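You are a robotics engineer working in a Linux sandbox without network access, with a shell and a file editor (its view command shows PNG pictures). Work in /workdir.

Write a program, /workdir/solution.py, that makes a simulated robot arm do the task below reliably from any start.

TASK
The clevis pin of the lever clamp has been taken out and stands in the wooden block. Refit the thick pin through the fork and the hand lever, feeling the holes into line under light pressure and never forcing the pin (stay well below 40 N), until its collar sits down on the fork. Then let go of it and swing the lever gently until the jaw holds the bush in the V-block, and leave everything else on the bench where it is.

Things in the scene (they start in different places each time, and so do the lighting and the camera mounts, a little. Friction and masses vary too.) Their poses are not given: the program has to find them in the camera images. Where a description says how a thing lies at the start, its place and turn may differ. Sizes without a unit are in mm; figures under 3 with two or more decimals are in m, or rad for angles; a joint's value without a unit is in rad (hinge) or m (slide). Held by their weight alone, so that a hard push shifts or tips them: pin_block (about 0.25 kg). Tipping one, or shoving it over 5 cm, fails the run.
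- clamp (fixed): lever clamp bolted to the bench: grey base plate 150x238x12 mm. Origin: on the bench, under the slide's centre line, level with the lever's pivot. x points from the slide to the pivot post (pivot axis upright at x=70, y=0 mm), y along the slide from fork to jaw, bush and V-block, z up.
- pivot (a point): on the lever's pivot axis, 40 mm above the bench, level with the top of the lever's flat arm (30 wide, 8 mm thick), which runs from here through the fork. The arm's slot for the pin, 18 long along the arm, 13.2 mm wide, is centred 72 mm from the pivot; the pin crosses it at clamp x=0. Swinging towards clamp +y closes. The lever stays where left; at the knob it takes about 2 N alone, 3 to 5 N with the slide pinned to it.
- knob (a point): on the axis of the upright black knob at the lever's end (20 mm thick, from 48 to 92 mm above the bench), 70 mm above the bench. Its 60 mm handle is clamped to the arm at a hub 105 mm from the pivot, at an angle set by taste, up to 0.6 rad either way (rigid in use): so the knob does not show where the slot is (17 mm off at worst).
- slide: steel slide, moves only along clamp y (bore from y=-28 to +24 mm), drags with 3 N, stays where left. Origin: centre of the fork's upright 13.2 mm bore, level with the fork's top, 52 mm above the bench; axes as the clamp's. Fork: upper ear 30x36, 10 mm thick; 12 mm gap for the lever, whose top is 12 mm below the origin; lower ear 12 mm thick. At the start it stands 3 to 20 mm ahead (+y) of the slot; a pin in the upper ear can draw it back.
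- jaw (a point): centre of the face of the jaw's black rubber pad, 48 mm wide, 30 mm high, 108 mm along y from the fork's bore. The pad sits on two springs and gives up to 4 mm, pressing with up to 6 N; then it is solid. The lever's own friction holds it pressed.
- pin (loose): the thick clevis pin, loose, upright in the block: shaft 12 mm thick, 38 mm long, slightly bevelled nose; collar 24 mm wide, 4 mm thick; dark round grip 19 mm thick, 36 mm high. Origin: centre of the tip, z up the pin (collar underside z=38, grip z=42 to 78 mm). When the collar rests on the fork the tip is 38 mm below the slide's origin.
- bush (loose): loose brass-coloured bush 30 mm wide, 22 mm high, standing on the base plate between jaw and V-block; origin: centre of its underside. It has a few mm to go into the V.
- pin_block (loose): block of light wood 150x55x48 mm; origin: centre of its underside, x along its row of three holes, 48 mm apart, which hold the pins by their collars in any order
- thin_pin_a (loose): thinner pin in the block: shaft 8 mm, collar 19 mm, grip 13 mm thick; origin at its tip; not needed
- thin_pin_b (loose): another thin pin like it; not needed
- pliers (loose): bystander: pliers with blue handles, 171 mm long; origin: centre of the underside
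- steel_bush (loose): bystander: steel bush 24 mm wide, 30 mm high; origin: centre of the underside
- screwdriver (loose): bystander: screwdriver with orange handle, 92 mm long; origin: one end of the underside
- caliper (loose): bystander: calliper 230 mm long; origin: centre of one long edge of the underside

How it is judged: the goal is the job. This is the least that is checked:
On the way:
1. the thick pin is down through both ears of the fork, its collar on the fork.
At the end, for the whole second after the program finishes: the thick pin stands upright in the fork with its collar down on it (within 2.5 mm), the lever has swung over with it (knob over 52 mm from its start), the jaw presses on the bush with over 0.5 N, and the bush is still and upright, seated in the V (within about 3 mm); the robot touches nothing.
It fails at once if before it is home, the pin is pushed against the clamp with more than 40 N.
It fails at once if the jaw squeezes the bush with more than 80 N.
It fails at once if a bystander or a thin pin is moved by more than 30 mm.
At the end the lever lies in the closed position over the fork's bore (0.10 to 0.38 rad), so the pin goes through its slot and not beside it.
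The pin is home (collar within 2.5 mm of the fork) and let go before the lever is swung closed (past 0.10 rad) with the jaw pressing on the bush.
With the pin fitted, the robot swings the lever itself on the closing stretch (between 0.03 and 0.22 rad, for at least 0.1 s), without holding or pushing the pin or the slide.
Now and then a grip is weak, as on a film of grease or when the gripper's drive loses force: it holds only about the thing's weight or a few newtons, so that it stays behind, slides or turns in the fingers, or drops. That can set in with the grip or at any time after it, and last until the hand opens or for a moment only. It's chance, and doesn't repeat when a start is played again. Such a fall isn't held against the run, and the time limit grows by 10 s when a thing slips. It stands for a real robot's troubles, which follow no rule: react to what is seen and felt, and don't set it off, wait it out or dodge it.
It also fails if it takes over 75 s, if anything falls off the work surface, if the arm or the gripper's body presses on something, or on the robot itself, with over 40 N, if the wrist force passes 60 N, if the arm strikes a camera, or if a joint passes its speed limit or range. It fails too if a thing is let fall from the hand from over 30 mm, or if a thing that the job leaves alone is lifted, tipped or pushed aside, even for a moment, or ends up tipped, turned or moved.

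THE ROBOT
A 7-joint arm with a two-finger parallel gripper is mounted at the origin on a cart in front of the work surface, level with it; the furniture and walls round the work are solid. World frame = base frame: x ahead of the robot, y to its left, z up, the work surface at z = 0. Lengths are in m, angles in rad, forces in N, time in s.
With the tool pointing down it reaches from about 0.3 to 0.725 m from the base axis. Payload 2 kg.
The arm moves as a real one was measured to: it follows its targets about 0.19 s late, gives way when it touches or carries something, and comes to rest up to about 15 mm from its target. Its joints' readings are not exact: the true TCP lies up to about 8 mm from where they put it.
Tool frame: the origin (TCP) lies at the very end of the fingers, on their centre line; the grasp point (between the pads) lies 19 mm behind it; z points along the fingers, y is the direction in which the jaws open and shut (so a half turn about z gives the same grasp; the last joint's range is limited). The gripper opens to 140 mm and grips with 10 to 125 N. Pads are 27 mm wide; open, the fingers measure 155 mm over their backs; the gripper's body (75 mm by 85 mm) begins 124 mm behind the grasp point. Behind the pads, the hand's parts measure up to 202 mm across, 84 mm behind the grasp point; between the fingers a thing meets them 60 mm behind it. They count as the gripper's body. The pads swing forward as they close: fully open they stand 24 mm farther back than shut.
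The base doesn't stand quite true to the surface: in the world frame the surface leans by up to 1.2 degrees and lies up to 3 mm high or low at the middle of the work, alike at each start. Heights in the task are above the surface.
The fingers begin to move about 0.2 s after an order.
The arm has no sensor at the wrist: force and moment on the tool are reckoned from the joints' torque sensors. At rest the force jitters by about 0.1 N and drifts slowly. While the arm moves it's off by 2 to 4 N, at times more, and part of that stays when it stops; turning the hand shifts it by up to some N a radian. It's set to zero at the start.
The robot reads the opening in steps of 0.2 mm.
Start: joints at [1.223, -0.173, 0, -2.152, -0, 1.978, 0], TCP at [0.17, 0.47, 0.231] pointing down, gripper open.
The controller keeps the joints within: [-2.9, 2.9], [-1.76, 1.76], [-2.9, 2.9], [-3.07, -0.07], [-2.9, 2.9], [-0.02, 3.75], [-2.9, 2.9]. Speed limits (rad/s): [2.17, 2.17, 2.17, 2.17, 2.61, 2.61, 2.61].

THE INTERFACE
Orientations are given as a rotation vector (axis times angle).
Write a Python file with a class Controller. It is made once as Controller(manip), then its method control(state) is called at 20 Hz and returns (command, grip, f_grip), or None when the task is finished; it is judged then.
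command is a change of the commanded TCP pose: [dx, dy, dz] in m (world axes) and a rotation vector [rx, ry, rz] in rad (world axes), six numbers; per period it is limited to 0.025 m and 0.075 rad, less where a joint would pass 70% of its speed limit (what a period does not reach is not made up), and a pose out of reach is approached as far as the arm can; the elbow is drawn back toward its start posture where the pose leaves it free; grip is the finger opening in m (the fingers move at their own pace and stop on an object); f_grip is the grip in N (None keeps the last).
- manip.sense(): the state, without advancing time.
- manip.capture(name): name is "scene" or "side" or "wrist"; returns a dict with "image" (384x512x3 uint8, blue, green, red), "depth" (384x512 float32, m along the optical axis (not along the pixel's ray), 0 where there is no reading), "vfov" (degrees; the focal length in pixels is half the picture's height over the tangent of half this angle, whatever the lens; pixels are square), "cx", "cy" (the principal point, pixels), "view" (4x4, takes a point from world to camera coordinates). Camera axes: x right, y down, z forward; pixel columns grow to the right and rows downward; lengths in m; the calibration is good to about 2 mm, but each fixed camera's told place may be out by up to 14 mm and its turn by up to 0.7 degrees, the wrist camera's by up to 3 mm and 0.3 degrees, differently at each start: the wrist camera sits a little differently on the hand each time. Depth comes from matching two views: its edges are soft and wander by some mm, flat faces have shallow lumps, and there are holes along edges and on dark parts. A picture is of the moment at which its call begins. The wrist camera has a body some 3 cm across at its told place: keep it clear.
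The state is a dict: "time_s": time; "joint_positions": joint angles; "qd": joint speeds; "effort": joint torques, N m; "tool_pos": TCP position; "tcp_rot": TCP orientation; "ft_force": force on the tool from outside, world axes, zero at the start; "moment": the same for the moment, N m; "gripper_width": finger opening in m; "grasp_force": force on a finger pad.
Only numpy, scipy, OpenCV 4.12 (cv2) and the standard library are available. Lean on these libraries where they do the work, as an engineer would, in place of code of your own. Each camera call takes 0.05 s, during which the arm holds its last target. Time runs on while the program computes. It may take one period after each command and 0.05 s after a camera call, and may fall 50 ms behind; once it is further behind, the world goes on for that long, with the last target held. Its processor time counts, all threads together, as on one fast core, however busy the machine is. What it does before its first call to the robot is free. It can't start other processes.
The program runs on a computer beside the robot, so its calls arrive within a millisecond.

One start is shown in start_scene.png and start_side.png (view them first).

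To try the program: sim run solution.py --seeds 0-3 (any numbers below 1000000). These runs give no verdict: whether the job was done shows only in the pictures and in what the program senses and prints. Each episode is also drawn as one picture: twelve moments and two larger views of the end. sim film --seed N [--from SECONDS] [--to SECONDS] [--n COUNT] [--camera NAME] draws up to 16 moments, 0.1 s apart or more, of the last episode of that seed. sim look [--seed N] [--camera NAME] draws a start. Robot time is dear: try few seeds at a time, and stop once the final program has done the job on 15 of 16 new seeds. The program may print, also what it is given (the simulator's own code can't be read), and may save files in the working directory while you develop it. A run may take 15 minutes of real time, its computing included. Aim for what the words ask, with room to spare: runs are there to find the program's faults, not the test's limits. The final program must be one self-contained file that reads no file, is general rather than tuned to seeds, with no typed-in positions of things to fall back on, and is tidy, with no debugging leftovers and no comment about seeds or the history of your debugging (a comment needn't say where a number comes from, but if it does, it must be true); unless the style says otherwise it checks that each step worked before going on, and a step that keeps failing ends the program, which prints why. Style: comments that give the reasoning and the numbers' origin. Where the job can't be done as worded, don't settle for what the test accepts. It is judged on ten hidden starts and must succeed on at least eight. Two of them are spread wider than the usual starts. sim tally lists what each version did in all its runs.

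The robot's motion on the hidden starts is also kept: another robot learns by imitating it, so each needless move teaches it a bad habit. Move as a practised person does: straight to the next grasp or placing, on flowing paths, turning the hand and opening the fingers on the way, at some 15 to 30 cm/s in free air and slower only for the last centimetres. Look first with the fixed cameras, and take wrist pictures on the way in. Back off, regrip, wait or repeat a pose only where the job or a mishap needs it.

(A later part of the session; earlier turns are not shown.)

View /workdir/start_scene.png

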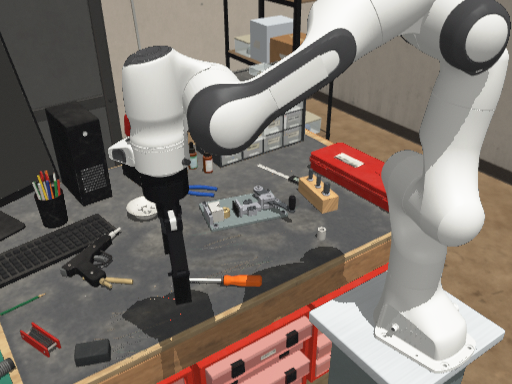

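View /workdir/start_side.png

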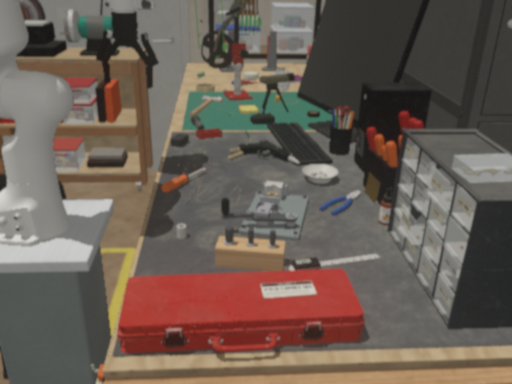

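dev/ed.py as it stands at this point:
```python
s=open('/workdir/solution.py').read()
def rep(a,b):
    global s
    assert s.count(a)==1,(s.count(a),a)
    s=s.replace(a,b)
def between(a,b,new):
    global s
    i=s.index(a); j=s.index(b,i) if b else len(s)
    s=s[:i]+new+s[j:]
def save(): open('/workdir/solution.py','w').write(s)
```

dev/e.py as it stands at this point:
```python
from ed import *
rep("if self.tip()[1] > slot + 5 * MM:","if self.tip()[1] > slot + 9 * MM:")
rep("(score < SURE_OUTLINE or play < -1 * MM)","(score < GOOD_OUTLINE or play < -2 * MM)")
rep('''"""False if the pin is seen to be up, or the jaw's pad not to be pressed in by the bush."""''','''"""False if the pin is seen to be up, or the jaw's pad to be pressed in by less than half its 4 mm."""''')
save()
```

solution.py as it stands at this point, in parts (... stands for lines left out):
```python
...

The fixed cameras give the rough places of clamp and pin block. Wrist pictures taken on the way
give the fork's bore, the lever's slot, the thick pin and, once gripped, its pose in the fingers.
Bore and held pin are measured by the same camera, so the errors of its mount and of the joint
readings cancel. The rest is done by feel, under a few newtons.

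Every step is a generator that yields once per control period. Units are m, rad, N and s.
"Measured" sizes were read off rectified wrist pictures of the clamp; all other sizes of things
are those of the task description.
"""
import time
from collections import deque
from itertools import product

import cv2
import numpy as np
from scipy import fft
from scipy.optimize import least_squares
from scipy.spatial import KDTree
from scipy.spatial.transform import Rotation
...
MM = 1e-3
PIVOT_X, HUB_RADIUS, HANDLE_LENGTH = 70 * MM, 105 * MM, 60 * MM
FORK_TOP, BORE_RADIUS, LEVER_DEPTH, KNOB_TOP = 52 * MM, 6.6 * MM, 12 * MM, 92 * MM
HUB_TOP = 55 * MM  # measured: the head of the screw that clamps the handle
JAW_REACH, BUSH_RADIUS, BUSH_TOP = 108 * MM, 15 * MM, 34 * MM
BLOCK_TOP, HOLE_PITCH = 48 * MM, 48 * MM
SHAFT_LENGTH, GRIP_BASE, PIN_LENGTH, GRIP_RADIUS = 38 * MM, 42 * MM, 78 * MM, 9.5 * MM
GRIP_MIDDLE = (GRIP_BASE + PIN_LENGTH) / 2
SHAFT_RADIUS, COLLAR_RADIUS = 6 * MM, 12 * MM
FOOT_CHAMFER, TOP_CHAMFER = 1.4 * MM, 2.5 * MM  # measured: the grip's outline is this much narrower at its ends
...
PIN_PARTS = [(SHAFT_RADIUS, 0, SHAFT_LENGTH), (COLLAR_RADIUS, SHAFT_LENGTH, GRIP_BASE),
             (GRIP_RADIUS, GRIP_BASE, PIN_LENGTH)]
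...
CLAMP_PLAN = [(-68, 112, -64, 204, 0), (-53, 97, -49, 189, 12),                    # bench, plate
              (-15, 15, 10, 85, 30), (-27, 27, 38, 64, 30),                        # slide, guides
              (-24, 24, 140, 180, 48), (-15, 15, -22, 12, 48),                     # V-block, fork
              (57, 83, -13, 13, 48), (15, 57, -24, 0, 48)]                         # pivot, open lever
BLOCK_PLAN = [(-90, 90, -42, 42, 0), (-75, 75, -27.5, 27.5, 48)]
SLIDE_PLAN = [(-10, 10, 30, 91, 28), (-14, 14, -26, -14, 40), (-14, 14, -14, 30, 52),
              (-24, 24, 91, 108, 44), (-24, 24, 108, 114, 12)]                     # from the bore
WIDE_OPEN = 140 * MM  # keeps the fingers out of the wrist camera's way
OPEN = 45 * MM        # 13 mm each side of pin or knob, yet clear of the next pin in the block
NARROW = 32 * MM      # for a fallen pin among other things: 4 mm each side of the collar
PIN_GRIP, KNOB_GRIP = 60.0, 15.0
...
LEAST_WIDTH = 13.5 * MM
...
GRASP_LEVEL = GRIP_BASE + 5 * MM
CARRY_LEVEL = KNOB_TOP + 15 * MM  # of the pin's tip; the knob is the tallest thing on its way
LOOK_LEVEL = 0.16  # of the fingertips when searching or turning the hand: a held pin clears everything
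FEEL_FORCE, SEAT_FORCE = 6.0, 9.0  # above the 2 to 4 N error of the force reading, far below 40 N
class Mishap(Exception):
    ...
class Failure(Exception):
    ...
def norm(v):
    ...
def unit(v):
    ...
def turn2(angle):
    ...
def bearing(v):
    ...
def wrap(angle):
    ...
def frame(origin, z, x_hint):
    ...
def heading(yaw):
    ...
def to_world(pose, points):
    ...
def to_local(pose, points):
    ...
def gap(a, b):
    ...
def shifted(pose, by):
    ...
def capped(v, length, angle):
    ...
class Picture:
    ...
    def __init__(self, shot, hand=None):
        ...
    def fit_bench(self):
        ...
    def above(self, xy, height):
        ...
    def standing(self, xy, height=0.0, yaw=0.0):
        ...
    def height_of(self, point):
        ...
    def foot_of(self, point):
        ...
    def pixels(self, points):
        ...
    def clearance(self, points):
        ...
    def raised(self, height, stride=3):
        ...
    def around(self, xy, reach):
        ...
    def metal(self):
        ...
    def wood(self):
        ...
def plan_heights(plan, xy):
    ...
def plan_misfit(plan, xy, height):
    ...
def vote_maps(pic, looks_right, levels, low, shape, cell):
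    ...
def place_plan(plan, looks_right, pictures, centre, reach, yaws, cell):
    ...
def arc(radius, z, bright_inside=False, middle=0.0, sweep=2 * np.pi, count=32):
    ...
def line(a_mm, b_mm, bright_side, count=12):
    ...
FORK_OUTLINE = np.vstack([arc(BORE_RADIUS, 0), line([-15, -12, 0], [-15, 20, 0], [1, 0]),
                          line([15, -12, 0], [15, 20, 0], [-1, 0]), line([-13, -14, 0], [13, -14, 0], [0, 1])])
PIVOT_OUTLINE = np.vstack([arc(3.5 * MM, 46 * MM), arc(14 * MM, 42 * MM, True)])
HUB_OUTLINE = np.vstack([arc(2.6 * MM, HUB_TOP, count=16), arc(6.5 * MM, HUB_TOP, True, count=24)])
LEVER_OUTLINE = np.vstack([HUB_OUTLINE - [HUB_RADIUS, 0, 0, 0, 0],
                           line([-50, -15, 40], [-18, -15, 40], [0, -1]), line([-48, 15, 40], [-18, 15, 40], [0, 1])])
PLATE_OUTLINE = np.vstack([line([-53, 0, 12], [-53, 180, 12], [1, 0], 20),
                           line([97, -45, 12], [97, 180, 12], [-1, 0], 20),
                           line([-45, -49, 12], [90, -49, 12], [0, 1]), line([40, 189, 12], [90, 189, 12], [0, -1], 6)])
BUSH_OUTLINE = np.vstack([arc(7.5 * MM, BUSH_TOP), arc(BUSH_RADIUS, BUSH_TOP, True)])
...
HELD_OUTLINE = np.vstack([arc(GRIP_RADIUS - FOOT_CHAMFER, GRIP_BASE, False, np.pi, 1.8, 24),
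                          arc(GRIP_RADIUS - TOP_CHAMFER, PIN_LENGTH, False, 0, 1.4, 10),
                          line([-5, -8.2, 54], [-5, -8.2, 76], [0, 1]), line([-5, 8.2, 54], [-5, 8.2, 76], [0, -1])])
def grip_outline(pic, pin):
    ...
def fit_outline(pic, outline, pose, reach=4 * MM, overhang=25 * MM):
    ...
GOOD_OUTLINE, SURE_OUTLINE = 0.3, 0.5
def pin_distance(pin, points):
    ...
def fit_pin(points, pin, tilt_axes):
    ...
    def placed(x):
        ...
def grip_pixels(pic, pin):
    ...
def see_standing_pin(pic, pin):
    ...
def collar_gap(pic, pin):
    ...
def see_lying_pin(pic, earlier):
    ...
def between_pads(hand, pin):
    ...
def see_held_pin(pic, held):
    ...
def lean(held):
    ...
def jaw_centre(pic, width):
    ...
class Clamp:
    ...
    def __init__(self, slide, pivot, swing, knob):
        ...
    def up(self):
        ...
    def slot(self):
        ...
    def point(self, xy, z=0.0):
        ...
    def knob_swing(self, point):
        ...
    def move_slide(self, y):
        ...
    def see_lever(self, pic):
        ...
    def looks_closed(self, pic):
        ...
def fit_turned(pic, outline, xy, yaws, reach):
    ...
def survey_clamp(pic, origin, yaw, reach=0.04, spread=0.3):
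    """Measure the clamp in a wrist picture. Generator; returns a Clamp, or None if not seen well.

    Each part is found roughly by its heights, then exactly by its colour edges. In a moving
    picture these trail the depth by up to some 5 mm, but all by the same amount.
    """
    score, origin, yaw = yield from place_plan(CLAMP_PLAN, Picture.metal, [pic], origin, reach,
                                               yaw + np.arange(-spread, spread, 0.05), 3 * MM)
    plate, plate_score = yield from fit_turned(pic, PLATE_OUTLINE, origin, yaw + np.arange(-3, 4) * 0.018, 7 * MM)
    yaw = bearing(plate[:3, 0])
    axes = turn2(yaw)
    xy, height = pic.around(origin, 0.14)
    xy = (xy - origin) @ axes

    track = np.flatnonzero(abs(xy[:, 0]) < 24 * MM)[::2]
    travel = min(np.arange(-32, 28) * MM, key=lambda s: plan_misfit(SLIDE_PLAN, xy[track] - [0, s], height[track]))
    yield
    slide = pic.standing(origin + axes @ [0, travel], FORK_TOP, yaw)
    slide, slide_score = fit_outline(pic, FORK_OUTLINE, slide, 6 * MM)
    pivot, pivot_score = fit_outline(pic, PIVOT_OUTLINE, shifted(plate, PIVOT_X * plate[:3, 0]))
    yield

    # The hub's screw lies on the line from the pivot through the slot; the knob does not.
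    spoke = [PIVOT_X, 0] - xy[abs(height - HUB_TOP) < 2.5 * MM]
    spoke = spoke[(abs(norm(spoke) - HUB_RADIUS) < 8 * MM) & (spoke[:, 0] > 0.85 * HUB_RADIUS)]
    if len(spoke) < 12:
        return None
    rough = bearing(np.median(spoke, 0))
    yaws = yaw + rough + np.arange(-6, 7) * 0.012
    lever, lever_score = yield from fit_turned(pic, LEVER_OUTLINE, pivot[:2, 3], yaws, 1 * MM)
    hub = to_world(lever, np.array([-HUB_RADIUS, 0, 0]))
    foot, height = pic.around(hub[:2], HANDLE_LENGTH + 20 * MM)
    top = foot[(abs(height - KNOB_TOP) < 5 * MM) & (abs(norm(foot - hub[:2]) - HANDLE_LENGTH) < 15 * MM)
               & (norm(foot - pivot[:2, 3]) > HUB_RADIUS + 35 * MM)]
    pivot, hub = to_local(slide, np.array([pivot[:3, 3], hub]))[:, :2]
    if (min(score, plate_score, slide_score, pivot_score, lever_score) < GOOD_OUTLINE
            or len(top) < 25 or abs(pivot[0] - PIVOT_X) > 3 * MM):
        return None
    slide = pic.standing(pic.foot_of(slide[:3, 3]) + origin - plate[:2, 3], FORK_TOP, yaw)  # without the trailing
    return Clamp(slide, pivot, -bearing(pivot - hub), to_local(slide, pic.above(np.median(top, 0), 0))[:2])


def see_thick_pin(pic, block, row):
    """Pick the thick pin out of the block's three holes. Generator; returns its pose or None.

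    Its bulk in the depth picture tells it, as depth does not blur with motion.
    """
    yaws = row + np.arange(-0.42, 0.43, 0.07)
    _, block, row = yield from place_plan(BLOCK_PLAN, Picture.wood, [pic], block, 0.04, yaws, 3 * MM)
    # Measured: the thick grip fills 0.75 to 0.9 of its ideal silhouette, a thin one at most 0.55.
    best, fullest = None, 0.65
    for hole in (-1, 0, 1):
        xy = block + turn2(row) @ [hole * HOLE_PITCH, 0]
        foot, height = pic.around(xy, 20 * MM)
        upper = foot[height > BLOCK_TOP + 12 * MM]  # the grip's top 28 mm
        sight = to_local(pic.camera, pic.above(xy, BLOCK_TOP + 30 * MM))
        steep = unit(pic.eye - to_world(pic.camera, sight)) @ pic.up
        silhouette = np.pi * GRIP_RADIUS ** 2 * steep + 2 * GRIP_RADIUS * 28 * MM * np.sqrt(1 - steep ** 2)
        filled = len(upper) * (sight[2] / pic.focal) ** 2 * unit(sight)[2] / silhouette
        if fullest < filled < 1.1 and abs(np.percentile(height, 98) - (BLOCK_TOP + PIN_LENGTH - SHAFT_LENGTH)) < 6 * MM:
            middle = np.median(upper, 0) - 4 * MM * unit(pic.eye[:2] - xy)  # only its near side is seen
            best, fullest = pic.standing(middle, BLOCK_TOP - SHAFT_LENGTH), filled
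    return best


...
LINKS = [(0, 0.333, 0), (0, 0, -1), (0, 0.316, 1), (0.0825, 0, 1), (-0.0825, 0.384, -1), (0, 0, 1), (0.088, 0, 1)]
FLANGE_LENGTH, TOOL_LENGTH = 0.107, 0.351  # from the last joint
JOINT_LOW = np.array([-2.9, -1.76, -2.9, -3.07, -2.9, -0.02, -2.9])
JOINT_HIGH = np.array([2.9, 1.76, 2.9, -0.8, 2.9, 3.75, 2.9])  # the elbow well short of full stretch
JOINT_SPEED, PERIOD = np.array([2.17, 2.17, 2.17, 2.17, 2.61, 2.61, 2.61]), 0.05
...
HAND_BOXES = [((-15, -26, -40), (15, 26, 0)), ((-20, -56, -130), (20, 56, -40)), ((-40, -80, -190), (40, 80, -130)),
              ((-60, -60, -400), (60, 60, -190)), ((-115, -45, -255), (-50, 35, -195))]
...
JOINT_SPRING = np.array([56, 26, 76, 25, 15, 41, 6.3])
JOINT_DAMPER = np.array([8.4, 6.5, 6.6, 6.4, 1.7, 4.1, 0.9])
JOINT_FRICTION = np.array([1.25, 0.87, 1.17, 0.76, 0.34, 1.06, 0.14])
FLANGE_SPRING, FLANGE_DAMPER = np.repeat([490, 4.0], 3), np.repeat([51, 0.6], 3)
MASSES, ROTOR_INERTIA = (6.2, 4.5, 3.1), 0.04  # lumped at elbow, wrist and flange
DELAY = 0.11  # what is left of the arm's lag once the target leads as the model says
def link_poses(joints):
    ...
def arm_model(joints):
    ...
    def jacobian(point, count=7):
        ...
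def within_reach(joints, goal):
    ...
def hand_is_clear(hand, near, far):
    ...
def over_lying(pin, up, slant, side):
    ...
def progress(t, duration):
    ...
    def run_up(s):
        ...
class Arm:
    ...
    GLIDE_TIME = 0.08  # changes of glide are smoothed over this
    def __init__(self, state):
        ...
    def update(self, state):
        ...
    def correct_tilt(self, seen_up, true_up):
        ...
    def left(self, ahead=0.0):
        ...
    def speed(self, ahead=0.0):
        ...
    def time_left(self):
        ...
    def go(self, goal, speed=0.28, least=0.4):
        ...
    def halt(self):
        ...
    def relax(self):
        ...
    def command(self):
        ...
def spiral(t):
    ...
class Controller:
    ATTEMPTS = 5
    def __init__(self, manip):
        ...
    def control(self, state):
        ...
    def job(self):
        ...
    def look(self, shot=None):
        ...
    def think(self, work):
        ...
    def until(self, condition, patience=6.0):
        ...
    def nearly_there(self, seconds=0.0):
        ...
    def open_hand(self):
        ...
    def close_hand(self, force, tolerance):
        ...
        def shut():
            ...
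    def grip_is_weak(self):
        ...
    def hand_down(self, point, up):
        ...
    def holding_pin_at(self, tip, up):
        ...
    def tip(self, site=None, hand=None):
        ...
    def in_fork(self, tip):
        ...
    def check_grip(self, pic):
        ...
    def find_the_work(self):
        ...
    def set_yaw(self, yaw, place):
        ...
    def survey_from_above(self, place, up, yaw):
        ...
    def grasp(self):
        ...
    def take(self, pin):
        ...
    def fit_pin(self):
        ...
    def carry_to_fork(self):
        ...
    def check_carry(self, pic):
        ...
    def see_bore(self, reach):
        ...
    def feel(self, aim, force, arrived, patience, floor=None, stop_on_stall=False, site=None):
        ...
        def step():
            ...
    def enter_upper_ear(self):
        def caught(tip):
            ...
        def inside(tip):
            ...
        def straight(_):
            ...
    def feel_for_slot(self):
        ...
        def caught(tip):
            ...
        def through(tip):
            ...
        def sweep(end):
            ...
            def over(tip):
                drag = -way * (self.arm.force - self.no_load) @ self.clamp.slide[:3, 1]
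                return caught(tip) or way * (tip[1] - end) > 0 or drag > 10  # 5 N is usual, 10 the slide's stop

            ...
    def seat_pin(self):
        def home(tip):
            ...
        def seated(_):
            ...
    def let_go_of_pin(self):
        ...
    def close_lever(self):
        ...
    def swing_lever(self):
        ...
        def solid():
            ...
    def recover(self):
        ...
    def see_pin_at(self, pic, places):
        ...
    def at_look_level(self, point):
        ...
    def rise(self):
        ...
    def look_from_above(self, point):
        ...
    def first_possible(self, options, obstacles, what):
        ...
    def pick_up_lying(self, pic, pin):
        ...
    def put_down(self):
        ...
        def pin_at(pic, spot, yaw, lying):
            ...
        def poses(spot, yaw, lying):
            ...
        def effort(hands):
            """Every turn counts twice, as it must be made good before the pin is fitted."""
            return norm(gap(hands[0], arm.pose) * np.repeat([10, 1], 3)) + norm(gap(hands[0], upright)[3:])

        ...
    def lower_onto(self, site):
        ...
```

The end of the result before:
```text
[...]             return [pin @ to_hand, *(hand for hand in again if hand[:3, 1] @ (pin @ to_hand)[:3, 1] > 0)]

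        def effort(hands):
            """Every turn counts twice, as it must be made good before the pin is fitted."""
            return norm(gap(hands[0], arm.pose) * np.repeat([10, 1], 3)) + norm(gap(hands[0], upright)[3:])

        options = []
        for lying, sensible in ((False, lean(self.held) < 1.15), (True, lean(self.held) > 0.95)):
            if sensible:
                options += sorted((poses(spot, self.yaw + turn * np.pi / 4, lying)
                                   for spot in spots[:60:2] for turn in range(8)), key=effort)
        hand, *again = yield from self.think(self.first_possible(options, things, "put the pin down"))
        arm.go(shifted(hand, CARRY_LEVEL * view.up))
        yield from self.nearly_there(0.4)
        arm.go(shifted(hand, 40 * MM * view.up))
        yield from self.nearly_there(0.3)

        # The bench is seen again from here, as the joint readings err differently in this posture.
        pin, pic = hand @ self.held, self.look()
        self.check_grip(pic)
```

```bash
cd /workdir/dev; cat > e.py <<'E'
from ed import *
rep("the thick grip fills 0.75 to 0.9 of","the thick grip fills 0.7 to 0.9 of")
rep("trail the depth by up to some 5 mm","trail the depth by up to some 6 mm")
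rep('''                drag = -way * (self.arm.force - self.no_load) @ self.clamp.slide[:3, 1]
                return caught(tip) or way * (tip[1] - end) > 0 or drag > 10  # 5 N is usual, 10 the slide's stop''',
'''                # Dragging the slide takes about 5 N; twice that means it is at its end stop.
                drag = -way * (self.arm.force - self.no_load) @ self.clamp.slide[:3, 1]
                return caught(tip) or way * (tip[1] - end) > 0 or drag > 10''')
rep('''"""Every turn counts twice, as it must be made good before the pin is fitted."""''','''"""The way there, 10 cm counting as a radian, and the turn back to upright afterwards."""''')
rep('''"Measured" sizes were read off rectified wrist pictures of the clamp; all other sizes of things
are those of the task description.''','''"Measured" figures were read off wrist pictures of the clamp, the pins and the hand; all other
sizes of things are those of the task description.''')
save()
E
python e.py; cd ..; cat dev/ends.py; sim run solution.py --seeds 100-103
```

```text
from u import *
import sys
ims=[]
for f in sys.argv[1:]:
    im=cv2.imread(f); h,w=im.shape[:2]; c=cv2.resize(im[h-300:h-20,200:540],None,fx=1.5,fy=1.5,interpolation=cv2.INTER_CUBIC); c=cv2.convertScaleAbs(c,alpha=1.4)
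    cv2.putText(c,f.split('_')[-1][:-4],(5,25),0,.8,(0,255,255),2); ims.append(c)
while len(ims)%4: ims.append(ims[0]*0)
cv2.imwrite('/workdir/pics/a.png',np.vstack([np.hstack(ims[i:i+4]) for i in range(0,len(ims),4)]))
seed 100: ran (17.35 s)
  peaks (forces smoothed over 0.04 s; joint_speed as a share of its limit): {'wrist_N': 11.93, 'joint_speed': 0.54}
seed 101: ran (17.1 s)
  peaks (forces smoothed over 0.04 s; joint_speed as a share of its limit): {'wrist_N': 9.82, 'joint_speed': 0.37}
seed 102: ran (17.8 s)
  peaks (forces smoothed over 0.04 s; joint_speed as a share of its limit): {'wrist_N': 11.68, 'joint_speed': 0.32}
seed 103: ran (16.5 s)
  peaks (forces smoothed over 0.04 s; joint_speed as a share of its limit): {'wrist_N': 10.25, 'joint_speed': 0.35}
seed 100 drawn, picture: /workdir/pics/film_75_100.png
seed 101 drawn, picture: /workdir/pics/film_75_101.png
seed 102 drawn, picture: /workdir/pics/film_75_102.png
seed 103 drawn, picture: /workdir/pics/film_75_103.png
4 run
```

```bash
cd /workdir/dev; python ends.py ../pics/film_75_10?.png
```

View /workdir/pics/a.png

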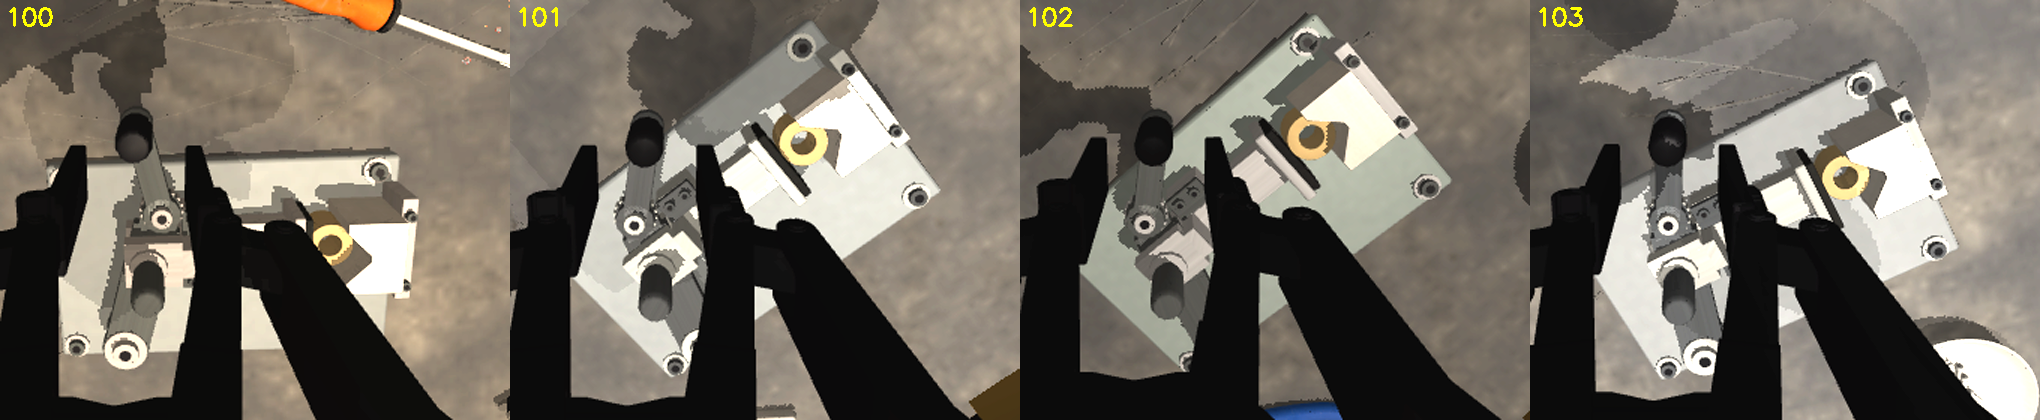

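```bash
cd /workdir; sim run solution.py --seeds 104-107 | grep -v drawn; sim run solution.py --seeds 108-111 | grep -v drawn; cd dev; python ends.py $(ls ../pics/film_*_10[4-9].png ../pics/film_*_11[01].png)
```

View /workdir/pics/a.png

```text
seed 104: ran (18.3 s, 0.15 s of it while the program computed)
  peaks (forces smoothed over 0.04 s; joint_speed as a share of its limit): {'wrist_N': 12.69, 'joint_speed': 0.33}
seed 105: ran (16.97 s, 0.22 s of it while the program computed)
  peaks (forces smoothed over 0.04 s; joint_speed as a share of its limit): {'wrist_N': 11.02, 'joint_speed': 0.33}
seed 106: ran (17.92 s, 0.22 s of it while the program computed)
  peaks (forces smoothed over 0.04 s; joint_speed as a share of its limit): {'wrist_N': 10.26, 'joint_speed': 0.56}
seed 107: ran (18.42 s, 0.22 s of it while the program computed)
  peaks (forces smoothed over 0.04 s; joint_speed as a share of its limit): {'wrist_N': 11.96, 'joint_speed': 0.43}
4 run
seed 108: ran (17.87 s, 0.52 s of it while the program computed)
  peaks (forces smoothed over 0.04 s; joint_speed as a share of its limit): {'wrist_N': 11.04, 'joint_speed': 0.59}
seed 109: ran (17.18 s, 0.58 s of it while the program computed)
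  peaks (forces smoothed over 0.04 s; joint_speed as a share of its limit): {'wrist_N': 10.9, 'joint_speed': 0.39}
seed 110: ran (17.96 s, 0.36 s of it while the program computed)
  peaks (forces smoothed over 0.04 s; joint_speed as a share of its limit): {'wrist_N': 12.11, 'joint_speed': 0.49}
seed 111: ran (21.53 s, 0.23 s of it while the program computed)
  peaks (forces smoothed over 0.04 s; joint_speed as a share of its limit): {'wrist_N': 12.33, 'joint_speed': 0.49}
  printed:
    At 5.9 s: the grip gives way as the pin is lifted
4 run
```

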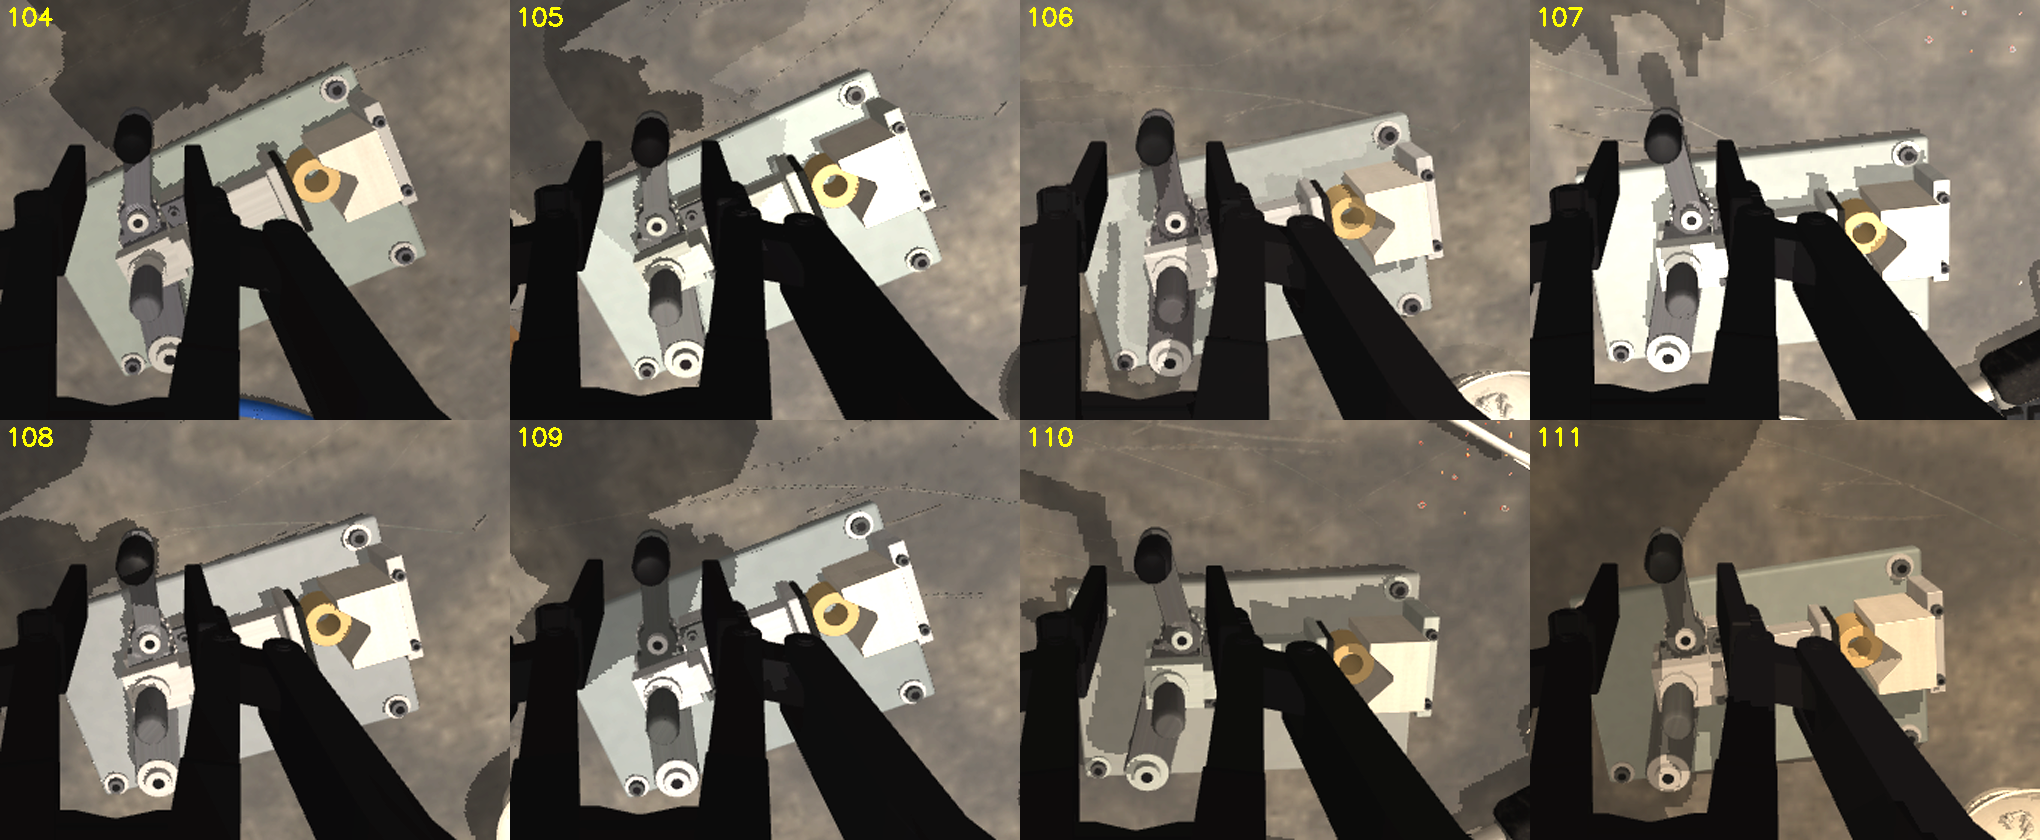

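```bash
cd /workdir; sim run solution.py --seeds 112-115 | grep -v drawn; cd dev; python ends.py $(ls ../pics/film_*_11[2-5].png); cd ..; sim tally | tail -8; ls pics/film_*_111.png
```

View /workdir/pics/a.png

```text
seed 112: ran (17.0 s)
  peaks (forces smoothed over 0.04 s; joint_speed as a share of its limit): {'wrist_N': 12.51, 'joint_speed': 0.56}
seed 113: ran (17.7 s)
  peaks (forces smoothed over 0.04 s; joint_speed as a share of its limit): {'wrist_N': 12.18, 'joint_speed': 0.58}
seed 114: ran (16.95 s)
  peaks (forces smoothed over 0.04 s; joint_speed as a share of its limit): {'wrist_N': 11.35, 'joint_speed': 0.33}
seed 115: ran (16.75 s)
  peaks (forces smoothed over 0.04 s; joint_speed as a share of its limit): {'wrist_N': 11.54, 'joint_speed': 0.45}
4 run
version 10, dev/f_stay.py: 1 runs, on seeds 16; peak wrist force 13 N, highest fall 0 mm, largest shift of a thing to be left alone 2 mm
version 11, dev/f_transit.py: 4 runs, on seeds 17,26,29; peak wrist force 13 N, highest fall 78 mm, largest shift of a thing to be left alone 1 mm
version 12, dev/f_plate.py: 9 runs, on seeds 20,24-25,28; peak wrist force 29 N, highest fall 69 mm, largest shift of a thing to be left alone 6 mm
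version 13, dev/f_block.py: 3 runs, on seeds 19,23; peak wrist force 14 N, highest fall 40 mm, largest shift of a thing to be left alone 3 mm
version 14, dev/f_aim.py: 1 runs, on seeds 22; peak wrist force 12 N, highest fall 0 mm, largest shift of a thing to be left alone 2 mm
version 15, dev/f_beside.py: 2 runs, on seeds 21; peak wrist force 14 N, highest fall 0 mm, largest shift of a thing to be left alone 0 mm
version 16, dev/rec.py: 13 runs, on seeds 19,26,30-36; peak wrist force 14 N, highest fall 0 mm, largest shift of a thing to be left alone 2 mm
version 17, solution.py as it stands: 16 runs, on seeds 100-115; peak wrist force 13 N, highest fall 0 mm, largest shift of a thing to be left alone 2 mm
pics/film_83_111.png
```

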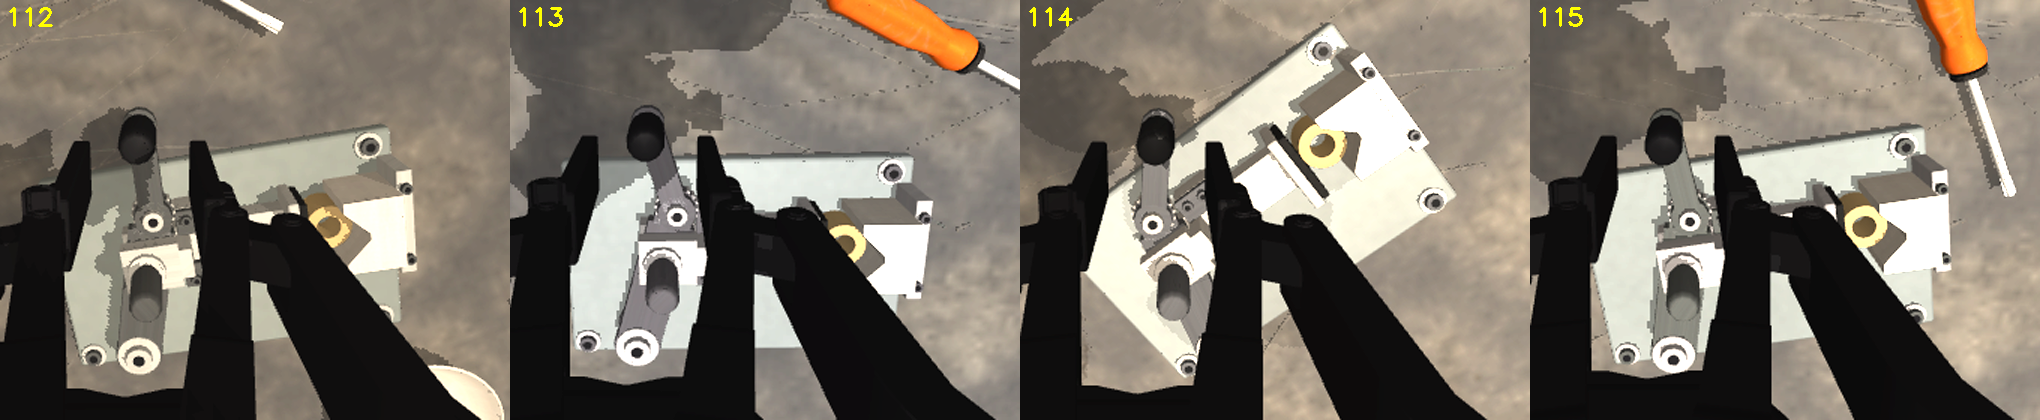

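```bash
cd /workdir; sim tally; grep -nE "DBG|seed|open\(|print\(" solution.py; rm -f o1 o2 o3 o4
```

View /workdir/pics/film_83_111.png

```text
versions 1-5: 19 runs
version 6, dev/rec.py: 4 runs, on seeds 1-4; peak wrist force 15 N, highest fall 0 mm, largest shift of a thing to be left alone 1 mm
version 7, dev/rec.py: 12 runs, on seeds 5-15; peak wrist force 14 N, highest fall 0 mm, largest shift of a thing to be left alone 1 mm
version 8, dev/f_above.py: 2 runs, on seeds 18,27; peak wrist force 13 N, highest fall 38 mm, largest shift of a thing to be left alone 0 mm
version 9, dev/f_ear.py: 1 runs, on seeds 11; peak wrist force 13 N, highest fall 2 mm, largest shift of a thing to be left alone 1 mm
version 10, dev/f_stay.py: 1 runs, on seeds 16; peak wrist force 13 N, highest fall 0 mm, largest shift of a thing to be left alone 2 mm
version 11, dev/f_transit.py: 4 runs, on seeds 17,26,29; peak wrist force 13 N, highest fall 78 mm, largest shift of a thing to be left alone 1 mm
version 12, dev/f_plate.py: 9 runs, on seeds 20,24-25,28; peak wrist force 29 N, highest fall 69 mm, largest shift of a thing to be left alone 6 mm
version 13, dev/f_block.py: 3 runs, on seeds 19,23; peak wrist force 14 N, highest fall 40 mm, largest shift of a thing to be left alone 3 mm
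version 14, dev/f_aim.py: 1 runs, on seeds 22; peak wrist force 12 N, highest fall 0 mm, largest shift of a thing to be left alone 2 mm
version 15, dev/f_beside.py: 2 runs, on seeds 21; peak wrist force 14 N, highest fall 0 mm, largest shift of a thing to be left alone 0 mm
version 16, dev/rec.py: 13 runs, on seeds 19,26,30-36; peak wrist force 14 N, highest fall 0 mm, largest shift of a thing to be left alone 2 mm
version 17, solution.py as it stands: 16 runs, on seeds 100-115; peak wrist force 13 N, highest fall 0 mm, largest shift of a thing to be left alone 2 mm
829:            print("Stopped:", why)
844:                print(f"At {self.arm.time:.1f} s: {why}")
1212:            print(f"At {arm.time:.1f} s: the jaw does not hold the bush")
```

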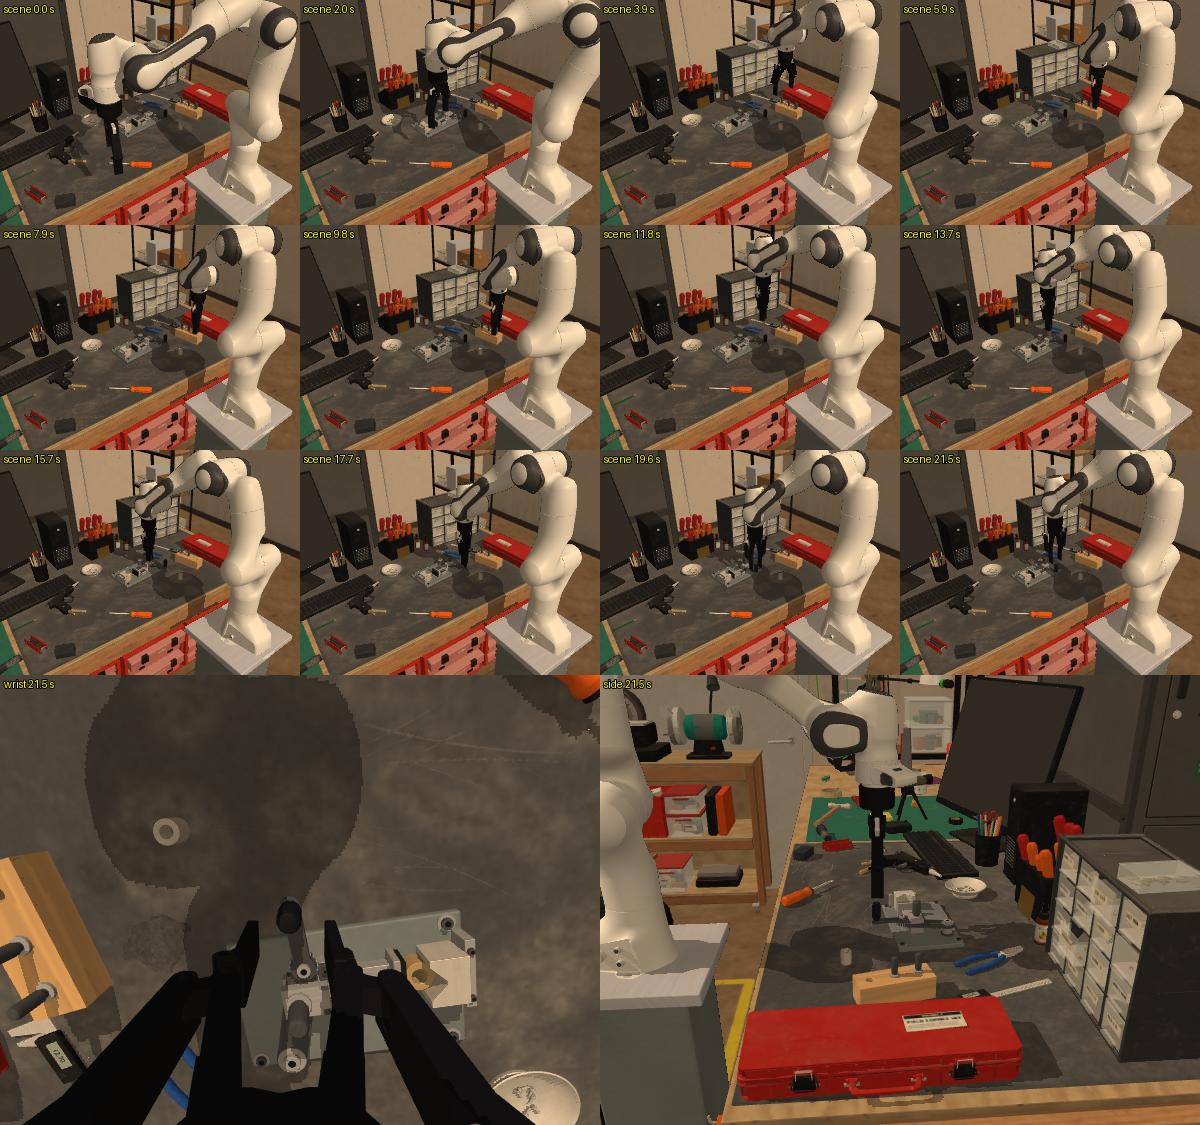

